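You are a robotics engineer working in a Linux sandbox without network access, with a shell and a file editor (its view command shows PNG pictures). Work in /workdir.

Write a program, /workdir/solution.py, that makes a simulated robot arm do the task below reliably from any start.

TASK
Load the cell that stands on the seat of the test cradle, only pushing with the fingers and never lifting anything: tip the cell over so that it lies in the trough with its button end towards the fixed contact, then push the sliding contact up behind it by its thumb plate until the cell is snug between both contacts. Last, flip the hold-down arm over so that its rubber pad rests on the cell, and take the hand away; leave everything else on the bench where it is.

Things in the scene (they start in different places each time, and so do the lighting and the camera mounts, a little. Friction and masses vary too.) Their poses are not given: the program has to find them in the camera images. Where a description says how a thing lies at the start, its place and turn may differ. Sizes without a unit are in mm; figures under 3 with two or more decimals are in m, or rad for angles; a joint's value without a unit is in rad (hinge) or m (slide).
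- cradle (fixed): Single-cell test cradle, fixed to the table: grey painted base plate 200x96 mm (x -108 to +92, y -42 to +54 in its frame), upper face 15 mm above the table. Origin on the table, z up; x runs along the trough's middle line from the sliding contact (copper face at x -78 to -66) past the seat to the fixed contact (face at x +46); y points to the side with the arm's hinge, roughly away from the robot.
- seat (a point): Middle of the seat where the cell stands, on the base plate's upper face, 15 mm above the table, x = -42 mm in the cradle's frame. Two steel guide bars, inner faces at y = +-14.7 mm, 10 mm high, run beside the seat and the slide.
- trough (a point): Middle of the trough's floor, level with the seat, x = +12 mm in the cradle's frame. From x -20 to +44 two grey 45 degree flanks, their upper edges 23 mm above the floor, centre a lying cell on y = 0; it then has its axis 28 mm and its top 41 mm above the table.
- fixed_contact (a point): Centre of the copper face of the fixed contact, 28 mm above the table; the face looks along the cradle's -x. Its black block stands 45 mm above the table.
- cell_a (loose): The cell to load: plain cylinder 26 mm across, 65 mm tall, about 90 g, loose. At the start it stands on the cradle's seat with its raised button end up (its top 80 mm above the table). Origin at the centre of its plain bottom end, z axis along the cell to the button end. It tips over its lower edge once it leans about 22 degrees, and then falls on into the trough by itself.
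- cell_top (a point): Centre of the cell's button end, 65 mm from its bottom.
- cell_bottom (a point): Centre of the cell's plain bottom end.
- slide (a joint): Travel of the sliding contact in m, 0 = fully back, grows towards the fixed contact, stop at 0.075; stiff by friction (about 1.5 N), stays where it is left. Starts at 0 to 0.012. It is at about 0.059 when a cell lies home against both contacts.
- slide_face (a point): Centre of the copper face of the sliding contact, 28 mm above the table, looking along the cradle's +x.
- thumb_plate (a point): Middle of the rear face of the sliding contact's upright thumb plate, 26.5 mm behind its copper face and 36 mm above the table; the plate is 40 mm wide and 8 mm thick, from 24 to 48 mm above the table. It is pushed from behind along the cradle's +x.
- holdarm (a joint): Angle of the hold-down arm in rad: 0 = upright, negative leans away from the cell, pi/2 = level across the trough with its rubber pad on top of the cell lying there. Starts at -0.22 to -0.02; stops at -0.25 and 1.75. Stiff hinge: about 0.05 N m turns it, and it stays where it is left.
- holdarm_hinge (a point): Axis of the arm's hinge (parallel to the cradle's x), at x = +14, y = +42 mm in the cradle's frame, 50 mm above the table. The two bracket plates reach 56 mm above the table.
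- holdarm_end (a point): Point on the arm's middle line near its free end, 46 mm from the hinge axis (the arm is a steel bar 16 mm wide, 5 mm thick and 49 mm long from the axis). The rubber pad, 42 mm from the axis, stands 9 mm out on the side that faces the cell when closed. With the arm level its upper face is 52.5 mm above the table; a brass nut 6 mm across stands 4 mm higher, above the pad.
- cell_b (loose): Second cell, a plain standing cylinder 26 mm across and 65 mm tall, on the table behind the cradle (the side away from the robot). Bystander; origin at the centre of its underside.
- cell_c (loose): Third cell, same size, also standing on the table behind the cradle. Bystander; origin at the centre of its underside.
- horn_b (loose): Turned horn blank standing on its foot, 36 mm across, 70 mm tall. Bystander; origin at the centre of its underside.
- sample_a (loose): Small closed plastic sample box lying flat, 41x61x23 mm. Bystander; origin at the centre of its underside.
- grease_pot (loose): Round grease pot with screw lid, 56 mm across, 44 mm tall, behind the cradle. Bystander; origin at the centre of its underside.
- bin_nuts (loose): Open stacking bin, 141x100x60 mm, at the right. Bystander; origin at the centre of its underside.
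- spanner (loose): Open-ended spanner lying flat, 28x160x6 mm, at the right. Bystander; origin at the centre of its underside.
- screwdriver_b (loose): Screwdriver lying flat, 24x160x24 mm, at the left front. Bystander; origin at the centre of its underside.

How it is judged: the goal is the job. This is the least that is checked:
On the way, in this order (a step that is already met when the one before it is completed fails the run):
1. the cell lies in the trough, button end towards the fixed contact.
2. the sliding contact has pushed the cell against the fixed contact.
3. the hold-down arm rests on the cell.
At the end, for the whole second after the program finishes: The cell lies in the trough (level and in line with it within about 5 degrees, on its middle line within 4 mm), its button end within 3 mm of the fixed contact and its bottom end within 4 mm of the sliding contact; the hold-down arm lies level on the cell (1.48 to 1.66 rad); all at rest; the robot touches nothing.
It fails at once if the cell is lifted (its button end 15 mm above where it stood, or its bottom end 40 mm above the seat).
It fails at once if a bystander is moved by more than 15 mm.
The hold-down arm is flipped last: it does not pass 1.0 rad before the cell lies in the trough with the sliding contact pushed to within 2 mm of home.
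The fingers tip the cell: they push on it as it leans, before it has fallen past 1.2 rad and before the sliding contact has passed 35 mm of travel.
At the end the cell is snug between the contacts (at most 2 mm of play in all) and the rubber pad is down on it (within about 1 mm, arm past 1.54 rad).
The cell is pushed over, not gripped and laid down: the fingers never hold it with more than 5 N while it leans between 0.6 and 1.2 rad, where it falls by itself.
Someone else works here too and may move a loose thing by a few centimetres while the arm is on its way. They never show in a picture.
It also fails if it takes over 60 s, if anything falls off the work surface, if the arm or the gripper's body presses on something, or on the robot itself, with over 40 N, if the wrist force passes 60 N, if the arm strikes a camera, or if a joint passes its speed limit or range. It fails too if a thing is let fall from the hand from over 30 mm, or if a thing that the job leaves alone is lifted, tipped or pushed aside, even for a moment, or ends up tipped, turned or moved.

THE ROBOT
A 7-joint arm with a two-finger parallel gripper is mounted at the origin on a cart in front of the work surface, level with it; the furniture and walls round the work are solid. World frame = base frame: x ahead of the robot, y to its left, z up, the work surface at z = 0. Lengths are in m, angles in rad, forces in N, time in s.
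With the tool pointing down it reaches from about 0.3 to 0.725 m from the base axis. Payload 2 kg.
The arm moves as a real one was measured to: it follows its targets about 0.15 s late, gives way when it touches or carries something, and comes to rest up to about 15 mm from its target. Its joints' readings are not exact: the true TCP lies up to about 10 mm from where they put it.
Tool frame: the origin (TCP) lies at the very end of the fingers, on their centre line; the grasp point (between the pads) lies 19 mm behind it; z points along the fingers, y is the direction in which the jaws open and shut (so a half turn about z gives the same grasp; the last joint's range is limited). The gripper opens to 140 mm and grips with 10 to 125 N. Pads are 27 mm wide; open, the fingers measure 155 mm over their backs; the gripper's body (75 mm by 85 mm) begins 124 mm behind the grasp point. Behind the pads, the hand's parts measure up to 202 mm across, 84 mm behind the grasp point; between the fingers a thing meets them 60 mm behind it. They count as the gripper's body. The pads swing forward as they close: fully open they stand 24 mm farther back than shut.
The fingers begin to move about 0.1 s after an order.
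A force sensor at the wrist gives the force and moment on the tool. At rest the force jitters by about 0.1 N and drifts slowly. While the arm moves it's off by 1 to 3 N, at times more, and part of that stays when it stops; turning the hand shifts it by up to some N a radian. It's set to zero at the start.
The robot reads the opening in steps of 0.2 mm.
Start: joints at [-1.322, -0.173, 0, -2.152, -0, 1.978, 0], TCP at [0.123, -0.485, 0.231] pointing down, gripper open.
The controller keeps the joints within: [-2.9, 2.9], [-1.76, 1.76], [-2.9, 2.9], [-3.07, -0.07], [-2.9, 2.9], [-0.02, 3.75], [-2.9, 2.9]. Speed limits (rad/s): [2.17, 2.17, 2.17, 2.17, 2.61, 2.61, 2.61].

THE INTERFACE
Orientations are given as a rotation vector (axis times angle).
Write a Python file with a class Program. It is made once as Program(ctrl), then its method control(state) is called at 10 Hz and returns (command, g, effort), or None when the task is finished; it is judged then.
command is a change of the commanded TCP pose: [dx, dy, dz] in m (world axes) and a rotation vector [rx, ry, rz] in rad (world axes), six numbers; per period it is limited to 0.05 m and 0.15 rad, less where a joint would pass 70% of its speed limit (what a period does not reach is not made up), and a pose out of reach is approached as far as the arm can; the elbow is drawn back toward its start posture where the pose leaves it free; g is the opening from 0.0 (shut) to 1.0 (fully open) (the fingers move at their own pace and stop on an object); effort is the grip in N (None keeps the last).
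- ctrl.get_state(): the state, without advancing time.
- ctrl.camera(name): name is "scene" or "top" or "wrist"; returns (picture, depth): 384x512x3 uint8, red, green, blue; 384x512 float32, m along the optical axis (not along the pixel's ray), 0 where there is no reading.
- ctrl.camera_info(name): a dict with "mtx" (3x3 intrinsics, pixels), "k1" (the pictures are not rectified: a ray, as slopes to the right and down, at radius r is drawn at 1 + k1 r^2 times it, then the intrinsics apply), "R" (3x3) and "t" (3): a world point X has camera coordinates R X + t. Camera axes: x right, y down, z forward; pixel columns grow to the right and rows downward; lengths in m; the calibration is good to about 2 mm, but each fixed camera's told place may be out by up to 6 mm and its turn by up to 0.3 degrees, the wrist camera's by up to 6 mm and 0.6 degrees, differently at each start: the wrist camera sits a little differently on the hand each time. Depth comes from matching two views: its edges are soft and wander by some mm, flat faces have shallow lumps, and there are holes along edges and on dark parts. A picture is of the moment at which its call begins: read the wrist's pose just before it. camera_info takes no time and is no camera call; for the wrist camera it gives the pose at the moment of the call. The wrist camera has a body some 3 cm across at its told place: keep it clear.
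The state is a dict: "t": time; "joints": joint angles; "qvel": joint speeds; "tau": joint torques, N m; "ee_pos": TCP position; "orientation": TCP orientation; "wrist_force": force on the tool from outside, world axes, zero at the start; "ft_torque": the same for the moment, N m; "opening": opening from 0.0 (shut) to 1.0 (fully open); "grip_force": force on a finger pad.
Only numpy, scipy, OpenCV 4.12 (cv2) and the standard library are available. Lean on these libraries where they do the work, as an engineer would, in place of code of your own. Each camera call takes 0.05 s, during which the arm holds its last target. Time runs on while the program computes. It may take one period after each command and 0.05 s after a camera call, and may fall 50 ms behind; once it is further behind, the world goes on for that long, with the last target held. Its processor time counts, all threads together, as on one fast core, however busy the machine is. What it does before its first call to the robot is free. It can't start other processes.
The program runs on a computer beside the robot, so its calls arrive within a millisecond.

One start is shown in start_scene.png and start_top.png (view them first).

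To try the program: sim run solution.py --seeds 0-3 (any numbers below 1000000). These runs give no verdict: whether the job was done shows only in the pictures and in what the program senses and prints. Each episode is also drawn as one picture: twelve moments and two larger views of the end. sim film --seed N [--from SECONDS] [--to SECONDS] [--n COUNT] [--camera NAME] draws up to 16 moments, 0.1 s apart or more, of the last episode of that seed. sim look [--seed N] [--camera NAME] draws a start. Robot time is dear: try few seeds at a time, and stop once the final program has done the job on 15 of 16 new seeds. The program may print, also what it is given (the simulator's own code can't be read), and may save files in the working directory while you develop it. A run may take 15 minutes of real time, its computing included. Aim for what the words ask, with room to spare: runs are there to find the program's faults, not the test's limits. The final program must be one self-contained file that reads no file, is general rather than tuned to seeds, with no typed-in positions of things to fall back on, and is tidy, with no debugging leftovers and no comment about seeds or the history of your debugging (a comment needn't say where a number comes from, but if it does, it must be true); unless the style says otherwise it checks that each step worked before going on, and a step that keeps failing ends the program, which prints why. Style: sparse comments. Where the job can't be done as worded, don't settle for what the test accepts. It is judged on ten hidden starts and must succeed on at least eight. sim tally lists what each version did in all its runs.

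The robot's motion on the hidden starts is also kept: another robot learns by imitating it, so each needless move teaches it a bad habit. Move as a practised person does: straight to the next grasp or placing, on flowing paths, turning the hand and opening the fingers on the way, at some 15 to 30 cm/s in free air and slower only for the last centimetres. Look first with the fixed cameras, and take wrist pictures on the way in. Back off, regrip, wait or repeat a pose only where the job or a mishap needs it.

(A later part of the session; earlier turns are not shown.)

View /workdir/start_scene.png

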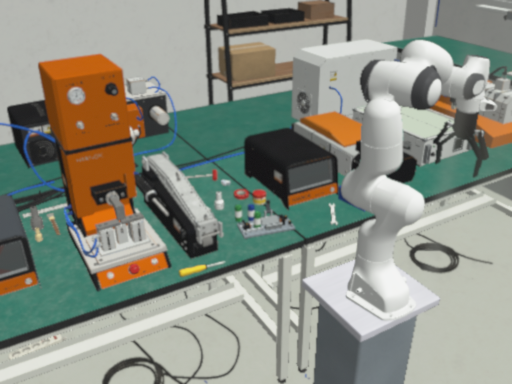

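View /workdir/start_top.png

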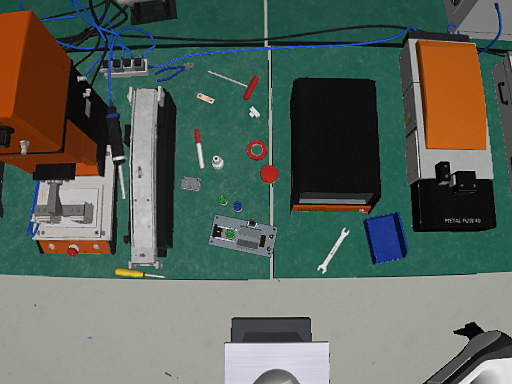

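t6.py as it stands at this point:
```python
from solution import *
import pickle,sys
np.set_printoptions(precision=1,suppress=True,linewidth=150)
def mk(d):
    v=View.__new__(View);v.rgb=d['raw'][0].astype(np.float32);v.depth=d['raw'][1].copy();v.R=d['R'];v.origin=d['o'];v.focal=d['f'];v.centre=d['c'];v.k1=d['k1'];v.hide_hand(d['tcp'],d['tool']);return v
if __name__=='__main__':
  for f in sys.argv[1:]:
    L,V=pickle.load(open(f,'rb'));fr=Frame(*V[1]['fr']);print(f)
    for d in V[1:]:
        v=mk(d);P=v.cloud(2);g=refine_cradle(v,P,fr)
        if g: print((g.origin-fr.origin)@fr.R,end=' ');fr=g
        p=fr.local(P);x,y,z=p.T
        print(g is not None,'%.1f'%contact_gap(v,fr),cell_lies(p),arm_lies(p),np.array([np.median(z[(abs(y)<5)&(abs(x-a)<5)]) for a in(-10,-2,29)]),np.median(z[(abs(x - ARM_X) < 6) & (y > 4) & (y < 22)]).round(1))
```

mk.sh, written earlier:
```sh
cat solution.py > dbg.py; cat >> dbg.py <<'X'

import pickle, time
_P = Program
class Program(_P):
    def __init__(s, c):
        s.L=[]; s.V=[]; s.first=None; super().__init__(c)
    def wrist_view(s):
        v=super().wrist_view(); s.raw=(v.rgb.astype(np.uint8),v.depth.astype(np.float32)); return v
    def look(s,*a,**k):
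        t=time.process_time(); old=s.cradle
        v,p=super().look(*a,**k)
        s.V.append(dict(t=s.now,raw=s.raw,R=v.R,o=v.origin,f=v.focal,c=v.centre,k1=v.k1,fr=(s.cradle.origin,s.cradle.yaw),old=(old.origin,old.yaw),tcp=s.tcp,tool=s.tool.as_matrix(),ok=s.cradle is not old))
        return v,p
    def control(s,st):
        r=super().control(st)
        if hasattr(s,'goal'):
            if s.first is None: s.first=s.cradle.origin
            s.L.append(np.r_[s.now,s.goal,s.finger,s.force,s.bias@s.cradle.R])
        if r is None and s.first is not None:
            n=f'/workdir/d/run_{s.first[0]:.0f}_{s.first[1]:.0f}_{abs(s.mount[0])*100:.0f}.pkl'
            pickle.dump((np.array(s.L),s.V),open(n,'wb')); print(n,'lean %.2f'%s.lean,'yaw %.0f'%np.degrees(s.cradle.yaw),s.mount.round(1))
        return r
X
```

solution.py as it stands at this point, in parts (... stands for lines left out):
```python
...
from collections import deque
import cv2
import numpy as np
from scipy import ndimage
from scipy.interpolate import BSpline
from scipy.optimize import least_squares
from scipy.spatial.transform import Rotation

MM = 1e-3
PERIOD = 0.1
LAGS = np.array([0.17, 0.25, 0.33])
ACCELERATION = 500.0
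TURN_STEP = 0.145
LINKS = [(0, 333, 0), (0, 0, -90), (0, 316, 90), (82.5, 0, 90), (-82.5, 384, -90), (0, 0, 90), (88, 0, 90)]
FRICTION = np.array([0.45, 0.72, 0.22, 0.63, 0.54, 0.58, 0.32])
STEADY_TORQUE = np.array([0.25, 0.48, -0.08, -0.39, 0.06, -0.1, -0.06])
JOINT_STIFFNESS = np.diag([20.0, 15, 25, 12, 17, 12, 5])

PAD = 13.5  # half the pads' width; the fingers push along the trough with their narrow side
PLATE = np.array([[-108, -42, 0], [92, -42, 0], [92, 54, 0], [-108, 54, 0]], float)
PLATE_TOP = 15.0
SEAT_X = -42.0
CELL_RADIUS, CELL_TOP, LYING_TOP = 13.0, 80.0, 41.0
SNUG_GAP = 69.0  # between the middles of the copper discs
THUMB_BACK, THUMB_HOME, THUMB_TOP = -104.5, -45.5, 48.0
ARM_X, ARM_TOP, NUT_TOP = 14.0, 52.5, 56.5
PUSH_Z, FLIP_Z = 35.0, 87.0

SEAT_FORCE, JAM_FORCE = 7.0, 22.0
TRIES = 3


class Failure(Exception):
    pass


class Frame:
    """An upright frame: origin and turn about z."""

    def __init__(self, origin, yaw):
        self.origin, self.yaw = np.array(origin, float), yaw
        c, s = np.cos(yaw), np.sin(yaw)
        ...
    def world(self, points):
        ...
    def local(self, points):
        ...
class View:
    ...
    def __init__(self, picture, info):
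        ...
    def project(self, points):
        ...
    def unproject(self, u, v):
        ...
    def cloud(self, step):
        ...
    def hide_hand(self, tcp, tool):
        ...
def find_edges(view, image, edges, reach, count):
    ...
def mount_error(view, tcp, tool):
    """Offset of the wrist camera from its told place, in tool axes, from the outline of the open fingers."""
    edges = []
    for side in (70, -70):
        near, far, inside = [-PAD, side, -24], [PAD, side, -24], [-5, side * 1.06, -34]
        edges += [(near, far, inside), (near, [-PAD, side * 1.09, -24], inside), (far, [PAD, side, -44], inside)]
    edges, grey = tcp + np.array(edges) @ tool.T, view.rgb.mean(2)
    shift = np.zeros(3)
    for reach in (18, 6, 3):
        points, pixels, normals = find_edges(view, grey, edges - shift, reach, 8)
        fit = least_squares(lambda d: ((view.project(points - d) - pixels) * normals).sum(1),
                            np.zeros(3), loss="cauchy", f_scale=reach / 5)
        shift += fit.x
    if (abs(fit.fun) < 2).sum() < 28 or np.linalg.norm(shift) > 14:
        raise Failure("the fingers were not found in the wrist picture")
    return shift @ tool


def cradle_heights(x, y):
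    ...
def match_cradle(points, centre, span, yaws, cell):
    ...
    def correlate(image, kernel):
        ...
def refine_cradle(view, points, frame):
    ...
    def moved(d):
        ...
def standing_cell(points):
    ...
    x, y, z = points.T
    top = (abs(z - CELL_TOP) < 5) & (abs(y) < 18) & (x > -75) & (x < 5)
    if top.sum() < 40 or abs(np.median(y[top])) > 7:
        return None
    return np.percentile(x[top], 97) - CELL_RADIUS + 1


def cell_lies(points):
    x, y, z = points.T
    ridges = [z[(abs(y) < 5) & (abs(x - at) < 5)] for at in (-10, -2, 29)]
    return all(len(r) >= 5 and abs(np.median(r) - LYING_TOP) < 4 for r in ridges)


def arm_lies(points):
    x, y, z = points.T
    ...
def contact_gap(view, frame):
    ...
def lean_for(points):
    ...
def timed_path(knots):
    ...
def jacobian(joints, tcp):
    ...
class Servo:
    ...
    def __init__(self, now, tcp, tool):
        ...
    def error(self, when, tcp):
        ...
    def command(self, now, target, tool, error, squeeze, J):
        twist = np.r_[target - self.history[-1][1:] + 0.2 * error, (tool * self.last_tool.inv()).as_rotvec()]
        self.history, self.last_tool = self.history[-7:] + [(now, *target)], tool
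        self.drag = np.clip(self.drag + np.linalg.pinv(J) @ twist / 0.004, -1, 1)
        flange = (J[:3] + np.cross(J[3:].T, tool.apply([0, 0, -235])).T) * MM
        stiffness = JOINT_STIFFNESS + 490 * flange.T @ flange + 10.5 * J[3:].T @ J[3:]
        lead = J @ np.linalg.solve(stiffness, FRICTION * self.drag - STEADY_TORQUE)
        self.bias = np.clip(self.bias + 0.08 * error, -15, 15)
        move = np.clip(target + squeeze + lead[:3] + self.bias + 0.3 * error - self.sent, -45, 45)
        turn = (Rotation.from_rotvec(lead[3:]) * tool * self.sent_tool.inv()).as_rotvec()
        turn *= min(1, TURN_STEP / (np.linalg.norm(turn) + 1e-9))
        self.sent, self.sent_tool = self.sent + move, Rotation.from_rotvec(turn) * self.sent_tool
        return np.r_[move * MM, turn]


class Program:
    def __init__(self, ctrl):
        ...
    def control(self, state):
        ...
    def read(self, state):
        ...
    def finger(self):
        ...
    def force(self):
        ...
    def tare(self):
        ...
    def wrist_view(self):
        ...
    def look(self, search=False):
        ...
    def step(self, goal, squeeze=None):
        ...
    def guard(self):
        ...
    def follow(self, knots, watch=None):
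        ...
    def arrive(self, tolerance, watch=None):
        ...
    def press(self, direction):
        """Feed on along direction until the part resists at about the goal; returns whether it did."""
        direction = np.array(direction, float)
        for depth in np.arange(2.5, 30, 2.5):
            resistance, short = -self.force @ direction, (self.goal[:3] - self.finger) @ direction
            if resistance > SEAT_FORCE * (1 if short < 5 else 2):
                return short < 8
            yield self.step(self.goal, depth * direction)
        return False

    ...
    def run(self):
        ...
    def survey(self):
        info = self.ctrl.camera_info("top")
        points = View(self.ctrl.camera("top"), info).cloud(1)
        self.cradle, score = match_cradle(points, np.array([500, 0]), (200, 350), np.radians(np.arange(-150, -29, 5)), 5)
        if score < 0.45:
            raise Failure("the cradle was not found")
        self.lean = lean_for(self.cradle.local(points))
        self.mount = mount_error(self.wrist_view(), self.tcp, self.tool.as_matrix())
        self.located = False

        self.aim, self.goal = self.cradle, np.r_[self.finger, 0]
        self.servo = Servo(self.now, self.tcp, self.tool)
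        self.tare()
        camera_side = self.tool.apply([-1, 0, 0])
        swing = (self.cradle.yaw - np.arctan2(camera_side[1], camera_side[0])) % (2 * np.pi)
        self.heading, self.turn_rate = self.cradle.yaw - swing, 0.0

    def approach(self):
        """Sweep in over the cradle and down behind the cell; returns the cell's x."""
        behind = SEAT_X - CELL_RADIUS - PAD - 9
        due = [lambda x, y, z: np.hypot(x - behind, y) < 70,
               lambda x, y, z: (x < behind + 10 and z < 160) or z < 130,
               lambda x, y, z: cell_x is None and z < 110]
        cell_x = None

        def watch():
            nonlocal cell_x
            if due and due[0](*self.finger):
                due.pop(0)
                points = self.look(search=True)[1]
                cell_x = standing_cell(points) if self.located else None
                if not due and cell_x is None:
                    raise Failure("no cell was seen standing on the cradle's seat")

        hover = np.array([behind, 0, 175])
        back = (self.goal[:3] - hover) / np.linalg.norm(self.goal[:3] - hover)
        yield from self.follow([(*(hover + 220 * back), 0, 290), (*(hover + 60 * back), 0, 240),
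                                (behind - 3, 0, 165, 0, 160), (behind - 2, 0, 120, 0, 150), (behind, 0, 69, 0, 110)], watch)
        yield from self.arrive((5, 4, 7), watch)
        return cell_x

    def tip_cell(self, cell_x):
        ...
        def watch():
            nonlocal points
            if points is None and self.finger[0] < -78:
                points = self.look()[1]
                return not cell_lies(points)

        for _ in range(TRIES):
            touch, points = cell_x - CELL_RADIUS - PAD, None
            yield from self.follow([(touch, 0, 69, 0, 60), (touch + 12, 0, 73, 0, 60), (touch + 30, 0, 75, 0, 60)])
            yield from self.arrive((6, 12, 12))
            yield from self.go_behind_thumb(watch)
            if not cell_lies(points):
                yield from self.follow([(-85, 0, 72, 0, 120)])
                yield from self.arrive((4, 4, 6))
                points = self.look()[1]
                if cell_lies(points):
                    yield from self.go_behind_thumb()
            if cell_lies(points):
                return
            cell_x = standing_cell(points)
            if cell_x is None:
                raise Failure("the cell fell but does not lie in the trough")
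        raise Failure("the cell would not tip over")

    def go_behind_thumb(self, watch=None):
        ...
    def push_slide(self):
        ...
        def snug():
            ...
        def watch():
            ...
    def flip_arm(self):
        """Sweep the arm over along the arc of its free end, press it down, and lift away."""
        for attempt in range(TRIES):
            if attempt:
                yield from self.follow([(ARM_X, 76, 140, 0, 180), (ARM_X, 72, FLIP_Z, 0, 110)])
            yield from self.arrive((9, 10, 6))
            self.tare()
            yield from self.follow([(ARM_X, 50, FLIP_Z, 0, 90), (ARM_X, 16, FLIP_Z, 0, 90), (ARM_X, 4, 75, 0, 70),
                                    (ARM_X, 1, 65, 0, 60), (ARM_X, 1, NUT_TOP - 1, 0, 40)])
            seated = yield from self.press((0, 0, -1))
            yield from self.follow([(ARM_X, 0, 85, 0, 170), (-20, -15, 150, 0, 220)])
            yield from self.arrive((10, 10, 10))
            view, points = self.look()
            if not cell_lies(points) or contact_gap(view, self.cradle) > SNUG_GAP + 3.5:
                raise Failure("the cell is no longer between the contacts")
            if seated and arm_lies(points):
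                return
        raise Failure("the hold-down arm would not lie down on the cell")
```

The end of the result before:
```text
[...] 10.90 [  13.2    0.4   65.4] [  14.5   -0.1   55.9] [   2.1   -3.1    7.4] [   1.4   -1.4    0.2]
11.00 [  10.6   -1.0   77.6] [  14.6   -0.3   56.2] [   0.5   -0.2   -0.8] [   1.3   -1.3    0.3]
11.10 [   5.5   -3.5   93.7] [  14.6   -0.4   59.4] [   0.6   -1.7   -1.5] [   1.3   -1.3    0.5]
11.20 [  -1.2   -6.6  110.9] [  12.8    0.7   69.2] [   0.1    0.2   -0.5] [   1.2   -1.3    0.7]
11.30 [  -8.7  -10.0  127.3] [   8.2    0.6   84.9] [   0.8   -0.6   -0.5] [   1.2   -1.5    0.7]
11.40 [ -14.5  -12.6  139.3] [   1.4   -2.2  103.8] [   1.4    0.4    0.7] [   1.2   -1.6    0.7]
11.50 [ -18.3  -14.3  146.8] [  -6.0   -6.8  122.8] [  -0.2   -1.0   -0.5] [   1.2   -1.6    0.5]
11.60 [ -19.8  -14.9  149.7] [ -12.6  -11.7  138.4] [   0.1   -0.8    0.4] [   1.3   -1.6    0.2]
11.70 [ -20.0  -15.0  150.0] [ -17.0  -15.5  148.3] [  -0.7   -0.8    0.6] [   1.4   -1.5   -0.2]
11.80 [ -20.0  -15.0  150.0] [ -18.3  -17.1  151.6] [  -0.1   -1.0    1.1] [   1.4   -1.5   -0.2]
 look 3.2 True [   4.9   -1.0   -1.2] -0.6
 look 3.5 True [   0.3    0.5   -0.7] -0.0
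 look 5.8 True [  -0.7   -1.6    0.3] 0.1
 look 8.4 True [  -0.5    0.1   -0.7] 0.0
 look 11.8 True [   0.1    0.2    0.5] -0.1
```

```bash
cd /workdir; cat > t9.py <<'E'
from t6 import *
def prof(v,fr,z):
    x,y=np.meshgrid(np.arange(-110,80,.25),np.arange(-2,2.1))
    uv=v.project(fr.world(np.stack([x,y,0*x+z],-1))).astype(np.float32)
    return x[0],np.nan_to_num(cv2.remap(v.rgb,uv[...,0],uv[...,1],1)).mean(0).T
for f in sys.argv[1:]:
    L,V=pickle.load(open(f,'rb'));o=[]
    v=mk(V[-3]);fr=Frame(*V[-3]['fr']);x,(r,g,b)=prof(v,fr,41);m=(g-r>25)&(x>-45)&(x<50)
    print(f,'lying',x[m].min(),x[m].max(),end='  ')
    for d in V[-2:]:
        v=mk(d);fr=Frame(*d['fr']);x,(r,g,b)=prof(v,fr,41);m=x[(g-r>25)&(x>-45)&(x<50)]
        x,(r,g,b)=prof(v,fr,41);w=np.clip(g-b-40,0,None)*(x<-24)*(r>g)
        print('cell %.1f..%.1f nut-cellend %.1f'%(m.min(),m.max(),w@x/w.sum()-m.max()),end=' | ')
    print()
E
python3 t9.py d/run* d/old/run*; sim film --seed 2 --from 4.5 --to 5.6 --n 12 --camera wrist
```

```text
d/run_450_160_421.pkl lying -22.5 41.75  cell -17.8..45.2 nut-cellend -75.5 | cell -18.0..45.5 nut-cellend -74.2 | 
d/run_455_45_71.pkl lying -22.75 40.5  cell -17.8..45.0 nut-cellend -75.4 | cell -17.8..45.2 nut-cellend -74.6 | 
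d/run_465_130_29.pkl lying -25.5 37.75  cell -17.2..45.2 nut-cellend -75.1 | cell -18.0..45.5 nut-cellend -74.5 | 
d/old/run_420_80_1.pkl lying -30.25 33.25  cell -17.8..44.8 nut-cellend -75.2 | cell -17.8..45.2 nut-cellend -75.0 | 
d/old/run_425_155_204.pkl lying -23.75 39.75  cell -17.5..45.2 nut-cellend -75.7 | cell -17.8..45.5 nut-cellend nan | 
d/old/run_450_160_421.pkl lying -22.75 41.25  cell -17.2..45.8 nut-cellend -75.5 | cell -18.0..45.5 nut-cellend -76.4 | 
d/old/run_460_170_313.pkl lying -22.25 41.75  cell -12.0..49.8 nut-cellend -75.5 | cell -18.0..45.5 nut-cellend -76.2 | 
d/old/run_485_135_464.pkl lying -32.5 31.75  cell -18.2..44.8 nut-cellend -75.5 | cell -18.0..45.5 nut-cellend -75.1 | 
d/old/run_485_90_182.pkl lying -23.0 40.75  cell -16.2..46.5 nut-cellend -75.4 | cell -18.2..45.2 nut-cellend -76.4 | 
picture: /workdir/pics/part_0_2.png
/workdir/t9.py:13: RuntimeWarning: invalid value encountered in scalar divide
  print('cell %.1f..%.1f nut-cellend %.1f'%(m.min(),m.max(),w@x/w.sum()-m.max()),end=' | ')
```

View /workdir/pics/part_0_2.png

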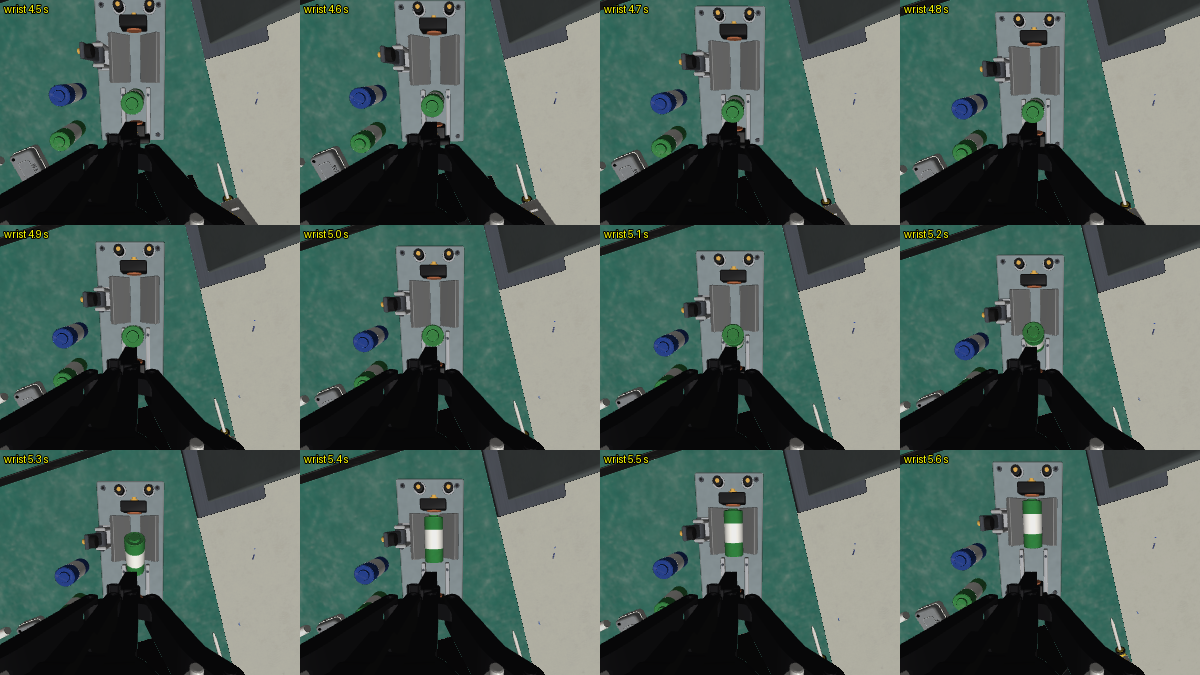

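```bash
cd /workdir; python3 - <<'E'
s=open('solution.py').read()
def rep(a,b):
    global s
    assert a in s,a
    s=s.replace(a,b)
rep('''def cell_lies(points):
    x, y, z = points.T
    ridges = [z[(abs(y) < 5) & (abs(x - at) < 5)] for at in (-10, -2, 29)]''','''def cell_lies(points, stations=(-10, 4, 18)):
    x, y, z = points.T
    ridges = [z[(abs(y) < 5) & (abs(x - at) < 5)] for at in stations]''')
rep("if not cell_lies(points) or contact_gap","if not cell_lies(points, (-4, 33)) or contact_gap")
rep("(1 if short < 5 else 2)","(1 if short < 3 else 2)")
rep('''        raise Failure("the fingers were not found in the wrist picture")
''','''        print("The fingers were not made out; using the wrist camera's told place.")
        return np.zeros(3)
''')
rep('''            if not cell_lies(points):
                yield from self.follow([(-85, 0, 72, 0, 120)])
                yield from self.arrive((4, 4, 6))
                points = self.look()[1]
                if cell_lies(points):
                    yield from self.go_behind_thumb()
            if cell_lies(points):
                return
''','''            if cell_lies(points):
                return
            yield from self.follow([(-88, 0, 72, 0, 120)])
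            yield from self.arrive((4, 4, 6))
            points = self.look()[1]
            if cell_lies(points):
                yield from self.go_behind_thumb()
                return
''')
a=s.index("MM = 1e-3");b=s.index("class Failure")
s=s[:a]+'''MM = 1e-3
PERIOD = 0.1
ACCELERATION = 500.0
TURN_STEP = 0.145
SEAT_FORCE, JAM_FORCE = 7.0, 22.0
TRIES = 3

# The arm: links as (a, d, twist in degrees); delays, torques and stiffness fitted to its recorded motion.
LINKS = [(0, 333, 0), (0, 0, -90), (0, 316, 90), (82.5, 0, 90), (-82.5, 384, -90), (0, 0, 90), (88, 0, 90)]
LAGS = np.array([0.17, 0.25, 0.33])
FRICTION = np.array([0.45, 0.72, 0.22, 0.63, 0.54, 0.58, 0.32])
STEADY_TORQUE = np.array([0.25, 0.48, -0.08, -0.39, 0.06, -0.1, -0.06])
JOINT_STIFFNESS = np.diag([20.0, 15, 25, 12, 17, 12, 5])
FLANGE_STIFFNESS, TURN_STIFFNESS = 490.0, 10.5
PAD = 13.5  # half the pads' width; the fingers push along the trough with their narrow side

# The cradle, in its own frame.
PLATE = np.array([[-108, -42, 0], [92, -42, 0], [92, 54, 0], [-108, 54, 0]], float)
PLATE_TOP = 15.0
SEAT_X, CELL_RADIUS, CELL_TOP, LYING_TOP = -42.0, 13.0, 80.0, 41.0
THUMB_BACK, THUMB_HOME, THUMB_TOP = -104.5, -45.5, 48.0
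SNUG_GAP = 69.0  # between the middles of the copper discs
ARM_X, ARM_TOP, NUT_TOP = 14.0, 52.5, 56.5
TIP_Z, PUSH_Z, FLIP_Z = 69.0, 35.0, 87.0


'''+s[b:]
rep("490 * flange.T @ flange + 10.5 * J","FLANGE_STIFFNESS * flange.T @ flange + TURN_STIFFNESS * J")
rep("(behind, 0, 69, 0, 110)","(behind, 0, TIP_Z, 0, 110)")
rep('''[(touch, 0, 69, 0, 60), (touch + 12, 0, 73, 0, 60), (touch + 30, 0, 75, 0, 60)]''','''[(touch, 0, TIP_Z, 0, 60), (touch + 12, 0, TIP_Z + 4, 0, 60),
                                    (touch + 30, 0, TIP_Z + 6, 0, 60)]''')
rep('''(behind - 3, 0, 165, 0, 160), (behind - 2, 0, 120, 0, 150), (behind''','''(behind - 3, 0, 165, 0, 160), (behind - 2, 0, 120, 0, 150),
                                (behind''')
rep('''        self.cradle, score = match_cradle(points, np.array([500, 0]), (200, 350), np.radians(np.arange(-150, -29, 5)), 5)
''','''        yaws = np.radians(np.arange(-150, -29, 5))  # the hinge side points roughly away from the robot
        self.cradle, score = match_cradle(points, np.array([500, 0]), (200, 350), yaws, 5)
''')
rep('''        yield from self.arrive((5, 4, 7), watch)
''','''        yield from self.arrive((5, 4, 7), watch)
        if cell_x is None:
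            raise Failure("no cell was seen standing on the cradle's seat")
''')
rep('''                if not due and cell_x is None:
                    raise Failure("no cell was seen standing on the cradle's seat")
''','''                return not due and cell_x is None
''')
rep('''        yield from self.follow([(*(hover + 220 * back), 0, 290), (*(hover + 60 * back), 0, 240),
                                (behind - 3, 0, 165, 0, 160), (behind - 2, 0, 120, 0, 150),
                                (behind, 0, TIP_Z, 0, 110)], watch)
        yield from self.arrive((5, 4, 7), watch)
''','''        stopped = yield from self.follow([(*(hover + 220 * back), 0, 290), (*(hover + 60 * back), 0, 240),
                                          (behind - 3, 0, 165, 0, 160), (behind - 2, 0, 120, 0, 150),
                                          (behind, 0, TIP_Z, 0, 110)], watch)
        if not stopped:
            yield from self.arrive((5, 4, 7), watch)
''')
open('solution.py','w').write(s)
E
sh mk.sh; cp dbg.py fault.py; cat >> fault.py <<'E'
_Q=Program
class Program(_Q):
    done=set()
    def follow(s,k,watch=None):
        k=[list(r) for r in k]
        if k[-1][2]==TIP_Z+6 and 1 not in s.done:
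            s.done.add(1); k=[[k[0][0]+5,0,TIP_Z,0,60]]; print('FAULT short tip')
        elif k[-1][2]==PUSH_Z and 2 not in s.done:
            s.done.add(2); k[-1][0]-=7; s.skip=True; print('FAULT short slide')
        elif k[-1][2]==NUT_TOP-1 and 3 not in s.done:
            s.done.add(3); k=[[ARM_X,28,FLIP_Z,0,90]]; s.skip=True; print('FAULT half flip')
        return (yield from super().follow(k,watch))
    def press(s,d):
        if getattr(s,'skip',0):
            s.skip=False
            for _ in range(3): yield s.step(s.goal)
            return True
        return (yield from super().press(d))
E
mv d/run* d/old; sim run fault.py --seeds 8; sed -n '/^def timed_path/,$p' solution.py
```

```text
seed 8: ran (21.45 s)
  peaks (forces smoothed over 0.04 s; joint_speed as a share of its limit): {'wrist_N': 11.11, 'joint_speed': 0.44}
  printed:
     look 3.1 True [-30. -50. 177.] shift [-4.1 12.   2.9] cell -38.7 False False gap nan
     look 3.5 True [-78.  -3. 151.] shift [-0.3 -0.4 -1.2] cell -40.4 False False gap 124.8
    FAULT short tip
     look 5.0 True [-82.  -1.  71.] shift [ 0.9 -1.  -0.2] cell -35.8 False False gap 121.6
     look 5.8 True [-85.   0.  71.] shift [-0.   0.1 -0.1] cell -37.0 False False gap 121.7
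     look 7.5 True [-84.  -2.  77.] shift [ 0.9 -0.   0.2] cell None True False gap 124.1
    FAULT short slide
     look 10.1 True [-64.   8.  62.] shift [ 0.  -0.3 -0.2] cell None True False gap 72.4
    press 12.9 True [-58.5  -0.2  36.2] [-9.  -2.6  1.2]
     look 13.4 True [-63.   8.  60.] shift [-0.  0.  0.] cell None True False gap 69.6
    FAULT half flip
     look 16.1 True [-19. -17. 154.] shift [-0.1 -0.1  0.6] cell None True False gap 70.2
    press 19.1 True [13.9  0.1 55.4] [ 0.1 -2.7  8. ]
     look 20.1 True [-19. -17. 153.] shift [-0.   0.1  0. ] cell None False True gap 70.0
    Done: the cell is loaded and held down.
    /workdir/d/run_460_150_110.pkl lean 0.23 yaw -78 [-1.1 -1.3  3.9]
seed 8 drawn, picture: /workdir/pics/film_18_8.png
1 run
def timed_path(knots):
    """Spline over control points (x, y, z, lean, speed); returns times and (x, y, z, lean) samples."""
    knots = np.array(knots, float)
    n, degree = len(knots), min(2, len(knots) - 1)
    spline = BSpline(np.r_[[0] * degree, np.linspace(0, 1, n - degree + 1), [1] * degree], knots, degree)
    samples = spline(np.linspace(0, 1, 40 * n))
    steps = np.diff(samples[:, :3], axis=0)
    length = np.linalg.norm(steps, axis=1) + 1e-6
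    bend = np.linalg.norm(np.diff(steps / length[:, None], axis=0), axis=1) / length[1:]
    speed = np.r_[0, np.minimum(samples[1:-1, 4], np.sqrt(ACCELERATION / (bend + 1e-9))), 0]
    gain = 2 * ACCELERATION * np.r_[0, np.cumsum(length)]
    rising = np.minimum.accumulate(speed ** 2 - gain) + gain
    falling = np.minimum.accumulate((speed ** 2 + gain)[::-1])[::-1] - gain
    speed = np.sqrt(np.maximum(np.minimum(rising, falling), 1e-6))
    return np.r_[0, np.cumsum(2 * length / (speed[1:] + speed[:-1]))], samples[:, :4]


def jacobian(joints, tcp):
    R, p, columns = np.eye(3), np.zeros(3), []
    for (a, d, twist), angle in zip(LINKS, joints):
        p = p + a * R[:, 0]
        R = R @ Rotation.from_euler("XZ", [np.radians(twist), angle]).as_matrix()
        p = p + d * R[:, 2]
        columns.append(np.r_[np.cross(R[:, 2], tcp - p), R[:, 2]])
    return np.array(columns).T


class Servo:
    """Turns a moving target into commands, making up for the joints' friction and for what error remains."""

    def __init__(self, now, tcp, tool):
        self.history = [(now - PERIOD, *tcp)]
        self.sent, self.sent_tool, self.last_tool = tcp, tool, tool
        self.bias, self.drag = np.zeros(3), np.zeros(7)

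    def error(self, when, tcp):
        """Where the lagging arm should be, less where it is; and how far to trust that, which is less at speed."""
        times, *past = np.array(self.history).T
        due = np.array([np.interp(when - LAGS, times, axis) for axis in past])
        return due.mean(1) - tcp, 1 / (1 + (np.linalg.norm(due[:, 0] - due[:, -1]) / 30) ** 2)

    def command(self, now, target, tool, error, squeeze, J):
        twist = np.r_[target - self.history[-1][1:] + 0.2 * error, (tool * self.last_tool.inv()).as_rotvec()]
        self.history, self.last_tool = self.history[-7:] + [(now, *target)], tool
        self.drag = np.clip(self.drag + np.linalg.pinv(J) @ twist / 0.004, -1, 1)
        flange = (J[:3] + np.cross(J[3:].T, tool.apply([0, 0, -235])).T) * MM
        stiffness = JOINT_STIFFNESS + FLANGE_STIFFNESS * flange.T @ flange + TURN_STIFFNESS * J[3:].T @ J[3:]
        lead = J @ np.linalg.solve(stiffness, FRICTION * self.drag - STEADY_TORQUE)
        self.bias = np.clip(self.bias + 0.08 * error, -15, 15)
        move = np.clip(target + squeeze + lead[:3] + self.bias + 0.3 * error - self.sent, -45, 45)
        turn = (Rotation.from_rotvec(lead[3:]) * tool * self.sent_tool.inv()).as_rotvec()
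        turn *= min(1, TURN_STEP / (np.linalg.norm(turn) + 1e-9))
        self.sent, self.sent_tool = self.sent + move, Rotation.from_rotvec(turn) * self.sent_tool
        return np.r_[move * MM, turn]


class Program:
    def __init__(self, ctrl):
        self.ctrl = ctrl
        self.forces = deque(maxlen=6)
        self.steps = self.run()

    def control(self, state):
        self.read(state)
        self.forces.append(np.asarray(state["wrist_force"]))
        try:
            return next(self.steps, None)
        except Failure as why:
            print("Stopped:", why)
            return None

    # Sensing

    def read(self, state):
        self.now, self.joints = state["t"], state["joints"]
        self.tcp = np.asarray(state["ee_pos"]) / MM
        self.tool = Rotation.from_rotvec(state["orientation"])

    @property
    def finger(self):
        return self.cradle.local(self.tcp)

    @property
    def force(self):
        return (self.forces[-1] - self.force_zero) @ self.cradle.R

    def tare(self):
        self.force_zero = np.median(self.forces, axis=0)

    def wrist_view(self):
        self.read(self.ctrl.get_state())
        info = self.ctrl.camera_info("wrist")
        return View(self.ctrl.camera("wrist"), info)

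    def look(self, search=False):
        """Update the cradle's frame from a wrist picture; returns the view and its points in that frame."""
        view = self.wrist_view()
        view.origin += self.tool.apply(self.mount)
        view.hide_hand(self.tcp, self.tool.as_matrix())
        points = view.cloud(2)
        guess, score = self.cradle, 1.0
        if search:
            guess, score = match_cradle(points, guess.origin[:2], (33, 33), guess.yaw + np.radians([-2, 2]), 3)
        frame = refine_cradle(view, points, guess) if score > 0.6 else None
        if frame is not None:
            self.cradle, self.located = frame, True
        return view, self.cradle.local(points)

    # Motion

    def step(self, goal, squeeze=None):
        """One period towards goal (x, y, z, lean). With a squeeze, aim that far beyond it and correct nothing."""
        self.goal = np.array(goal, float)
        self.aim = Frame(self.aim.origin + 0.5 * (self.cradle.origin - self.aim.origin),
                         self.aim.yaw + 0.5 * (self.cradle.yaw - self.aim.yaw))
        left = self.aim.yaw - self.heading
        self.turn_rate = min(self.turn_rate + 0.025, np.sqrt(0.04 * abs(left)), 0.13)
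        self.heading += np.clip(left, -self.turn_rate, self.turn_rate)
        tool = Rotation.from_euler("ZY", [self.heading, np.pi + self.goal[3]])  # camera on the fixed contact's side
        error, trust = self.servo.error(self.now, self.tcp)
        error, squeeze = (trust * error, np.zeros(3)) if squeeze is None else (np.zeros(3), self.aim.R @ squeeze)
        command = self.servo.command(self.ctrl.get_state()["t"], self.aim.world(self.goal[:3]), tool, error, squeeze,
                                     jacobian(self.joints, self.tcp))
        return command, 0.0, 20.0

    def guard(self):
        if np.linalg.norm(self.force) > JAM_FORCE:
            raise Failure("the hand ran into something")

    def follow(self, knots, watch=None):
        """Move on from the current goal over the control points; ends early, with True, if watch() is true."""
        times, samples = timed_path([(*self.goal, knots[0][4]), *knots])
        clock, last = 0.0, self.ctrl.get_state()["t"] - PERIOD
        while clock < times[-1]:
            self.guard()
            if watch and watch():
                return True
            now = self.ctrl.get_state()["t"]
            clock, last = clock + min(now - last, 1.5 * PERIOD), now
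            yield self.step([np.interp(clock, times, column) for column in samples.T])
        return False

    def arrive(self, tolerance, watch=None):
        """Let the lagging arm come within tolerance (per axis) of its goal."""
        for _ in range(25):
            self.guard()
            if watch and watch():
                return
            if (abs(self.finger - self.goal[:3]) < tolerance).all():
                return
            yield self.step(self.goal)
        raise Failure("the fingers did not reach their place")

    def press(self, direction):
        """Feed on along direction until the part resists at about the goal; returns whether it did."""
        direction = np.array(direction, float)
        for depth in np.arange(2.5, 30, 2.5):
            resistance, short = -self.force @ direction, (self.goal[:3] - self.finger) @ direction
            if resistance > SEAT_FORCE * (1 if short < 3 else 2):
                return short < 8
            yield self.step(self.goal, depth * direction)
        return False

    # The job

    def run(self):
        self.survey()
        cell_x = yield from self.approach()
        yield from self.tip_cell(cell_x)
        yield from self.push_slide()
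        yield from self.flip_arm()
        print("Done: the cell is loaded and held down.")

    def survey(self):
        info = self.ctrl.camera_info("top")
        points = View(self.ctrl.camera("top"), info).cloud(1)
        yaws = np.radians(np.arange(-150, -29, 5))  # the hinge side points roughly away from the robot
        self.cradle, score = match_cradle(points, np.array([500, 0]), (200, 350), yaws, 5)
        if score < 0.45:
            raise Failure("the cradle was not found")
        self.lean = lean_for(self.cradle.local(points))
        self.mount = mount_error(self.wrist_view(), self.tcp, self.tool.as_matrix())
        self.located = False

        self.aim, self.goal = self.cradle, np.r_[self.finger, 0]
        self.servo = Servo(self.now, self.tcp, self.tool)
        self.tare()
        camera_side = self.tool.apply([-1, 0, 0])
        swing = (self.cradle.yaw - np.arctan2(camera_side[1], camera_side[0])) % (2 * np.pi)
        self.heading, self.turn_rate = self.cradle.yaw - swing, 0.0

    def approach(self):
        """Sweep in over the cradle and down behind the cell; returns the cell's x."""
        behind = SEAT_X - CELL_RADIUS - PAD - 9
        due = [lambda x, y, z: np.hypot(x - behind, y) < 70,
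               lambda x, y, z: (x < behind + 10 and z < 160) or z < 130,
               lambda x, y, z: cell_x is None and z < 110]
        cell_x = None

        def watch():
            nonlocal cell_x
            if due and due[0](*self.finger):
                due.pop(0)
                points = self.look(search=True)[1]
                cell_x = standing_cell(points) if self.located else None
                return not due and cell_x is None

        hover = np.array([behind, 0, 175])
        back = (self.goal[:3] - hover) / np.linalg.norm(self.goal[:3] - hover)
        stopped = yield from self.follow([(*(hover + 220 * back), 0, 290), (*(hover + 60 * back), 0, 240),
                                          (behind - 3, 0, 165, 0, 160), (behind - 2, 0, 120, 0, 150),
                                          (behind, 0, TIP_Z, 0, 110)], watch)
        if not stopped:
            yield from self.arrive((5, 4, 7), watch)
        if cell_x is None:
            raise Failure("no cell was seen standing on the cradle's seat")
        return cell_x

    def tip_cell(self, cell_x):
        """Push the cell over near its top, then swing back behind the thumb plate, looking at the cell on the way."""
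        points = None

        def watch():
            nonlocal points
            if points is None and self.finger[0] < -78:
                points = self.look()[1]
                return not cell_lies(points)

        for _ in range(TRIES):
            touch, points = cell_x - CELL_RADIUS - PAD, None
            yield from self.follow([(touch, 0, TIP_Z, 0, 60), (touch + 12, 0, TIP_Z + 4, 0, 60),
                                    (touch + 30, 0, TIP_Z + 6, 0, 60)])
            yield from self.arrive((6, 12, 12))
            yield from self.go_behind_thumb(watch)
            if cell_lies(points):
                return
            yield from self.follow([(-88, 0, 72, 0, 120)])
            yield from self.arrive((4, 4, 6))
            points = self.look()[1]
            if cell_lies(points):
                yield from self.go_behind_thumb()
                return
            cell_x = standing_cell(points)
            if cell_x is None:
                raise Failure("the cell fell but does not lie in the trough")
        raise Failure("the cell would not tip over")

    def go_behind_thumb(self, watch=None):
        x = THUMB_BACK - PAD - 6 - (THUMB_TOP - PUSH_Z) * self.lean
        stopped = yield from self.follow([(x + 25, 0, 76, self.lean, 180), (x - 1, 0, 72, self.lean, 140),
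                                          (x - 1, 0, 52, self.lean, 90), (x, 0, PUSH_Z + 1, self.lean, 60)], watch)
        if not stopped:
            yield from self.arrive((8, 7, 7), watch)

    def push_slide(self):
        """Push the slide home, then go round behind the hold-down arm, measuring the contacts' gap on the way."""
        home = THUMB_HOME - PAD
        gap = None

        def snug():
            return seated if np.isnan(gap) else gap < SNUG_GAP + (2.5 if seated else 1)

        def watch():
            nonlocal gap
            if gap is None and self.finger[2] > 60:
                gap = contact_gap(self.look()[0], self.cradle)
                return not snug()

        for attempt in range(TRIES):
            if attempt:
                yield from self.go_behind_thumb()
            self.tare()
            yield from self.follow([(home - 40, 0, PUSH_Z, 0.7 * self.lean, 90), (home - 15, 0, PUSH_Z, 0, 80),
                                    (home + 1, 0, PUSH_Z, 0, 40)])
            seated = yield from self.press((1, 0, 0))
            gap = None
            yield from self.follow([(home - 7, 0, 42, 0, 130), (home - 4, 6, 82, 0, 180), (-30, 72, 90, 0, 200),
                                    (ARM_X, 72, FLIP_Z, 0, 130)], watch)
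            if gap is not None and snug():
                return
        raise Failure("the sliding contact would not go home")

    def flip_arm(self):
        """Sweep the arm over along the arc of its free end, press it down, and lift away."""
        for attempt in range(TRIES):
            if attempt:
                yield from self.follow([(ARM_X, 76, 140, 0, 180), (ARM_X, 72, FLIP_Z, 0, 110)])
            yield from self.arrive((9, 10, 6))
            self.tare()
            yield from self.follow([(ARM_X, 50, FLIP_Z, 0, 90), (ARM_X, 16, FLIP_Z, 0, 90), (ARM_X, 4, 75, 0, 70),
                                    (ARM_X, 1, 65, 0, 60), (ARM_X, 1, NUT_TOP - 1, 0, 40)])
            seated = yield from self.press((0, 0, -1))
            yield from self.follow([(ARM_X, 0, 85, 0, 170), (-20, -15, 150, 0, 220)])
            yield from self.arrive((10, 10, 10))
            view, points = self.look()
            if not cell_lies(points, (-4, 33)) or contact_gap(view, self.cradle) > SNUG_GAP + 3.5:
                raise Failure("the cell is no longer between the contacts")
            if seated and arm_lies(points):
                return
        raise Failure("the hold-down arm would not lie down on the cell")
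```

```bash
cd /workdir; sim run solution.py --seeds 100-107
```

```text
seed 100: ran (13.65 s)
  peaks (forces smoothed over 0.04 s; joint_speed as a share of its limit): {'wrist_N': 9.53, 'joint_speed': 0.31}
  printed:
    Done: the cell is loaded and held down.
seed 101: ran (13.35 s)
  peaks (forces smoothed over 0.04 s; joint_speed as a share of its limit): {'wrist_N': 10.21, 'joint_speed': 0.31}
  printed:
    Done: the cell is loaded and held down.
seed 102: ran (13.25 s)
  peaks (forces smoothed over 0.04 s; joint_speed as a share of its limit): {'wrist_N': 10.23, 'joint_speed': 0.32}
  printed:
    Done: the cell is loaded and held down.
seed 103: ran (13.25 s)
  peaks (forces smoothed over 0.04 s; joint_speed as a share of its limit): {'wrist_N': 9.66, 'joint_speed': 0.32}
  printed:
    Done: the cell is loaded and held down.
seed 104: ran (13.35 s)
  peaks (forces smoothed over 0.04 s; joint_speed as a share of its limit): {'wrist_N': 9.7, 'joint_speed': 0.31}
  printed:
    Done: the cell is loaded and held down.
seed 105: ran (13.3 s, 0.05 s of it while the program computed)
  peaks (forces smoothed over 0.04 s; joint_speed as a share of its limit): {'wrist_N': 9.0, 'joint_speed': 0.33}
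  printed:
    Done: the cell is loaded and held down.
seed 106: ran (13.05 s)
  peaks (forces smoothed over 0.04 s; joint_speed as a share of its limit): {'wrist_N': 8.76, 'joint_speed': 0.31}
  printed:
    Done: the cell is loaded and held down.
seed 107: ran (13.3 s, 0.05 s of it while the program computed)
  peaks (forces smoothed over 0.04 s; joint_speed as a share of its limit): {'wrist_N': 8.89, 'joint_speed': 0.31}
  printed:
    Done: the cell is loaded and held down.
seed 100 drawn, picture: /workdir/pics/film_26_100.png
seed 101 drawn, picture: /workdir/pics/film_26_101.png
seed 102 drawn, picture: /workdir/pics/film_26_102.png
seed 103 drawn, picture: /workdir/pics/film_26_103.png
seed 104 drawn, picture: /workdir/pics/film_26_104.png
seed 105 drawn, picture: /workdir/pics/film_26_105.png
seed 106 drawn, picture: /workdir/pics/film_26_106.png
seed 107 drawn, picture: /workdir/pics/film_26_107.png
8 run
```

```bash
cd /workdir; cat > ends.py <<'E'
import cv2,glob,sys,numpy as np
F=[glob.glob(f'pics/film_*_{s}.png')[0] for s in range(int(sys.argv[1]),int(sys.argv[1])+8)]
o=[]
for f in F:
    im=cv2.imread(f);c=lambda r:cv2.resize(im[r//4*225+80:r//4*225+160,r%4*300+100:r%4*300+200],(200,160),interpolation=cv2.INTER_CUBIC)
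    o.append(np.vstack([cv2.resize(im[730:990,110:370],(400,400),interpolation=cv2.INTER_CUBIC),np.hstack([c(0),c(11)])]))
cv2.imwrite('d/a.png',np.vstack([np.hstack(o[:4]),np.hstack(o[4:])]))
E
python3 ends.py 100
```

View /workdir/d/a.png

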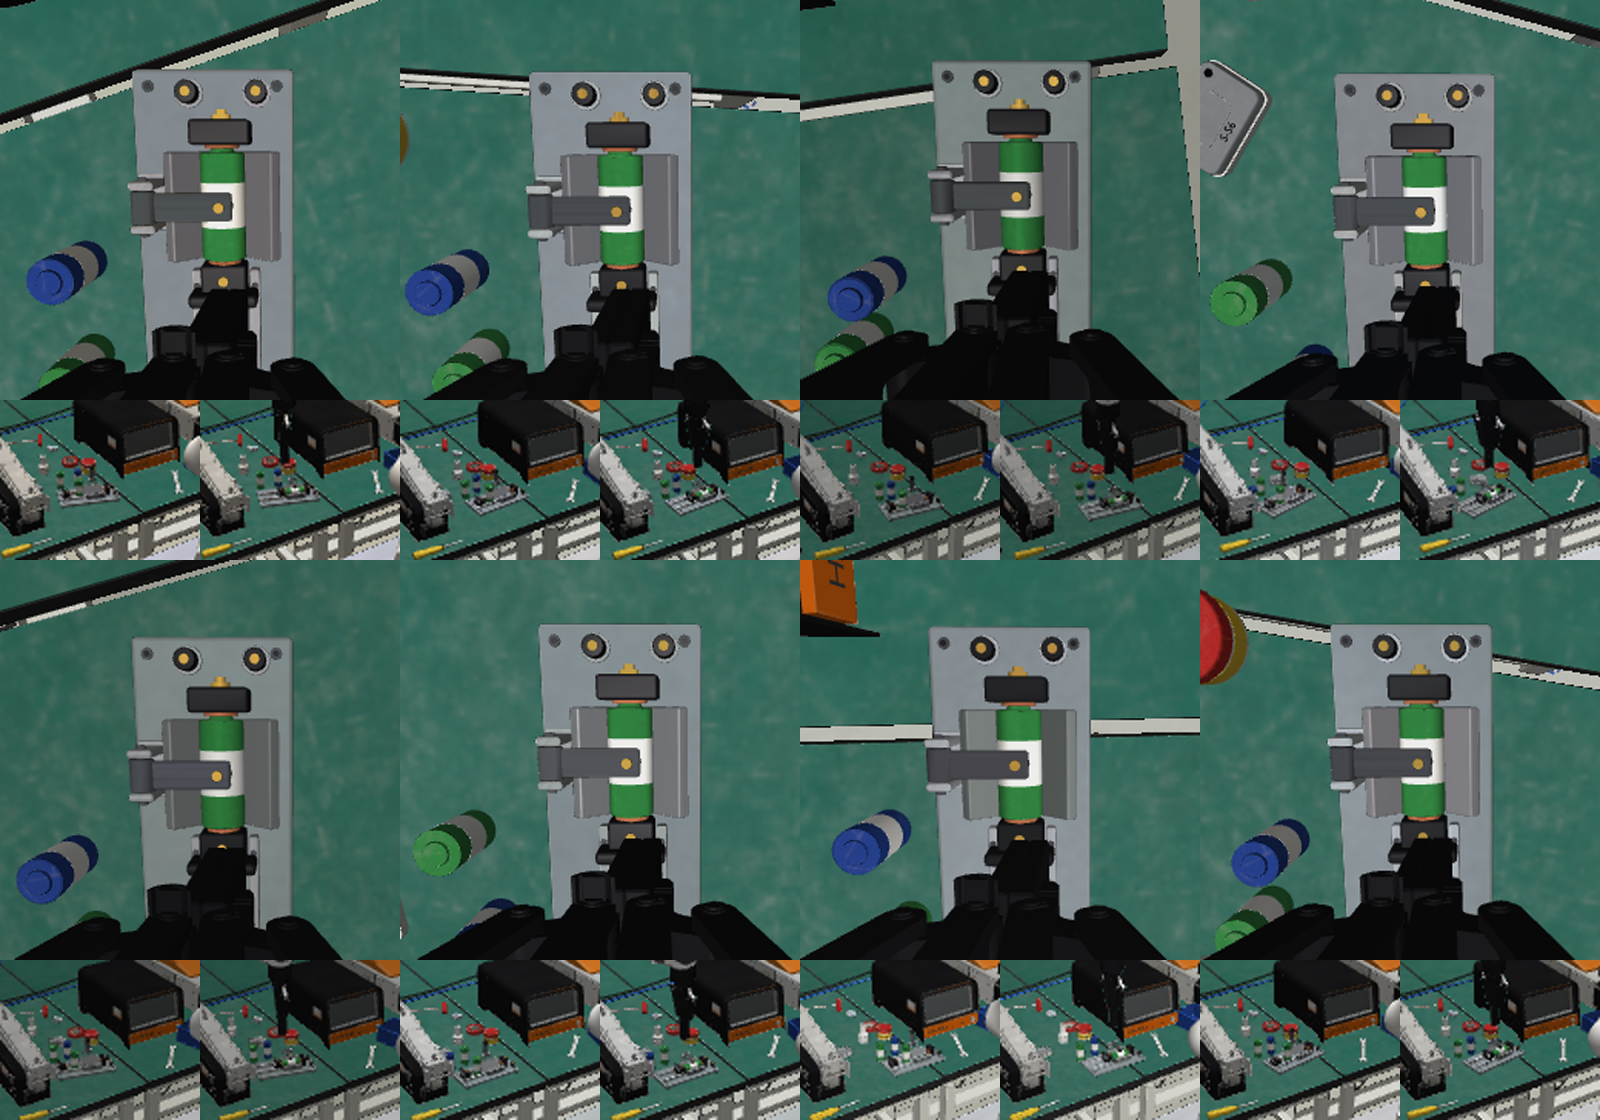

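```bash
cd /workdir; sim run solution.py --seeds 108-115 | grep -v drawn; python3 ends.py 108; sim tally | tail -8
```

View /workdir/d/a.png

```text
seed 108: ran (13.35 s)
  peaks (forces smoothed over 0.04 s; joint_speed as a share of its limit): {'wrist_N': 10.54, 'joint_speed': 0.31}
  printed:
    Done: the cell is loaded and held down.
seed 109: ran (13.21 s, 0.06 s of it while the program computed)
  peaks (forces smoothed over 0.04 s; joint_speed as a share of its limit): {'wrist_N': 10.98, 'joint_speed': 0.34}
  printed:
    Done: the cell is loaded and held down.
seed 110: ran (13.15 s)
  peaks (forces smoothed over 0.04 s; joint_speed as a share of its limit): {'wrist_N': 9.93, 'joint_speed': 0.31}
  printed:
    Done: the cell is loaded and held down.
seed 111: ran (13.05 s)
  peaks (forces smoothed over 0.04 s; joint_speed as a share of its limit): {'wrist_N': 10.64, 'joint_speed': 0.35}
  printed:
    Done: the cell is loaded and held down.
seed 112: ran (13.35 s)
  peaks (forces smoothed over 0.04 s; joint_speed as a share of its limit): {'wrist_N': 9.0, 'joint_speed': 0.33}
  printed:
    Done: the cell is loaded and held down.
seed 113: ran (13.05 s)
  peaks (forces smoothed over 0.04 s; joint_speed as a share of its limit): {'wrist_N': 10.38, 'joint_speed': 0.32}
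  printed:
    Done: the cell is loaded and held down.
seed 114: ran (12.35 s)
  peaks (forces smoothed over 0.04 s; joint_speed as a share of its limit): {'wrist_N': 10.07, 'joint_speed': 0.32}
  printed:
    Done: the cell is loaded and held down.
seed 115: ran (13.25 s)
  peaks (forces smoothed over 0.04 s; joint_speed as a share of its limit): {'wrist_N': 9.33, 'joint_speed': 0.31}
  printed:
    Done: the cell is loaded and held down.
8 run
version 1, cap.py: 6 runs, on seeds 0-5; peak wrist force 0 N, highest fall 0 mm, largest shift of a thing to be left alone 0 mm
version 2, dry.py: 2 runs, on seeds 0-1; peak wrist force 3 N, highest fall 0 mm, largest shift of a thing to be left alone 0 mm
version 3, dbg.py: 2 runs, on seeds 0-1; peak wrist force 12 N, highest fall 0 mm, largest shift of a thing to be left alone 0 mm
version 4, dbg.py: 4 runs, on seeds 2-5; peak wrist force 16 N, highest fall 0 mm, largest shift of a thing to be left alone 0 mm
version 5, dbg.py: 3 runs, on seeds 2,6-7; peak wrist force 10 N, highest fall 0 mm, largest shift of a thing to be left alone 0 mm
version 6, fault.py: 1 runs, on seeds 8; peak wrist force 11 N, highest fall 0 mm, largest shift of a thing to be left alone 0 mm
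version 7, solution.py as it stands: 16 runs, on seeds 100-115; peak wrist force 11 N, highest fall 1 mm, largest shift of a thing to be left alone 0 mm
```

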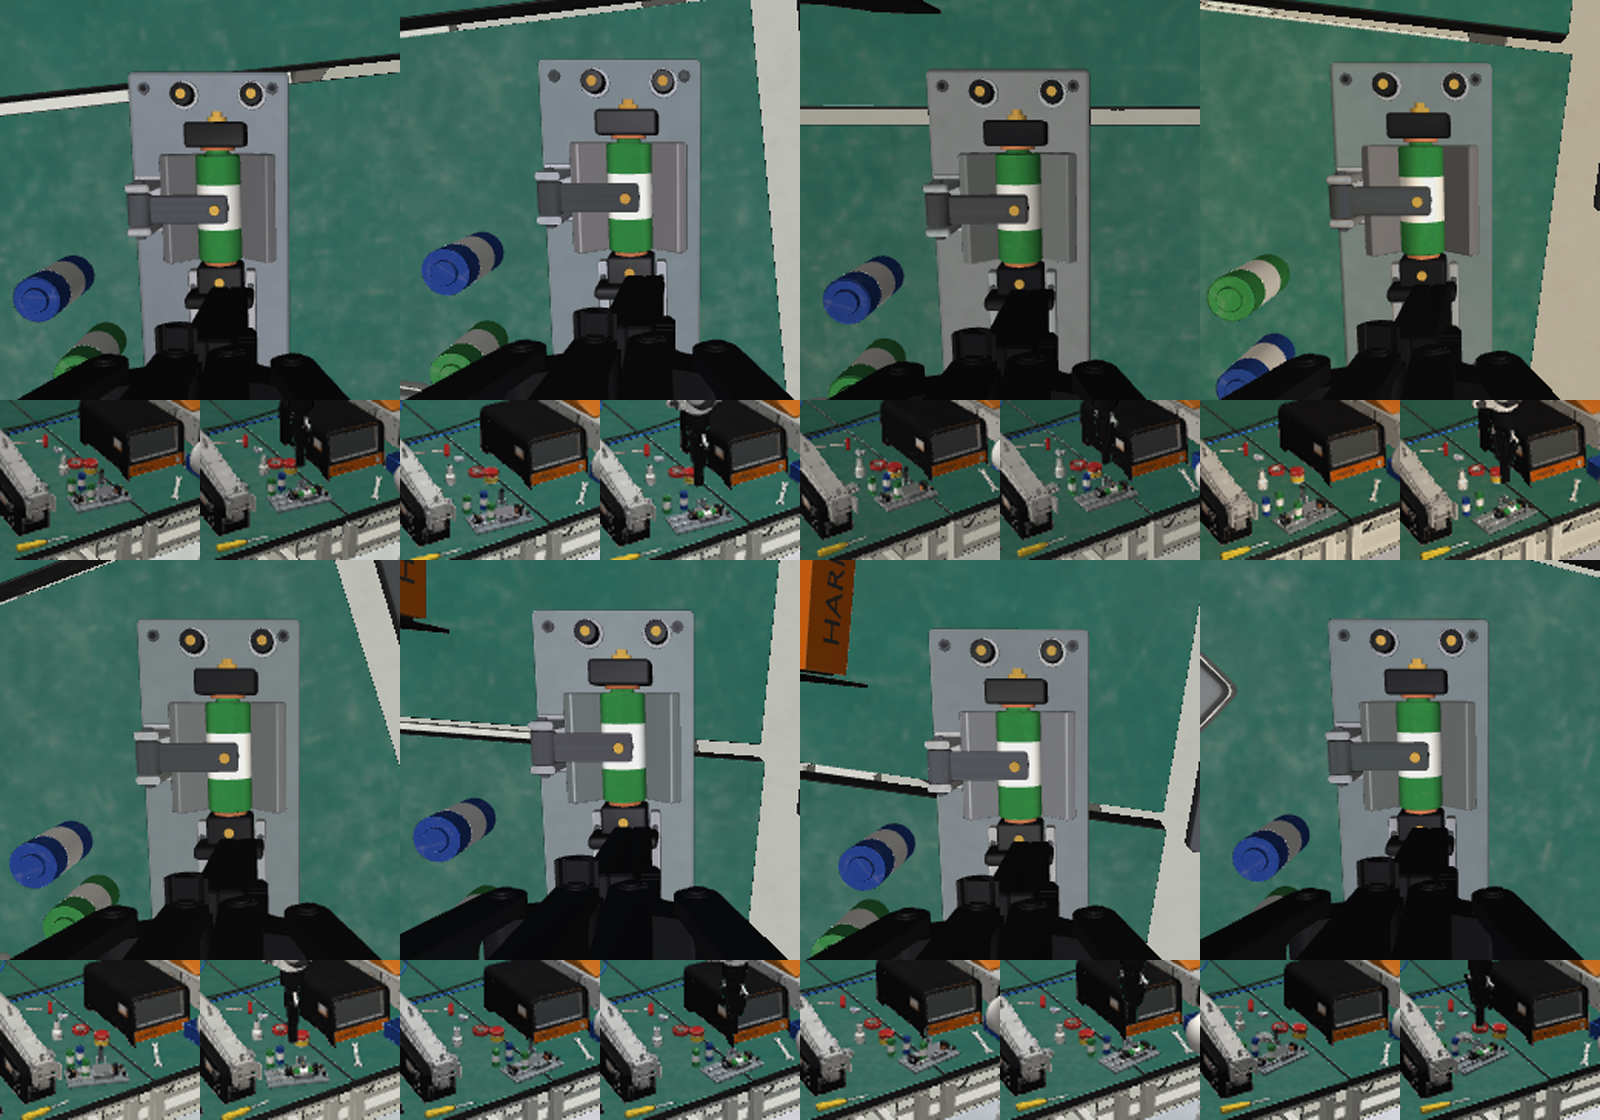

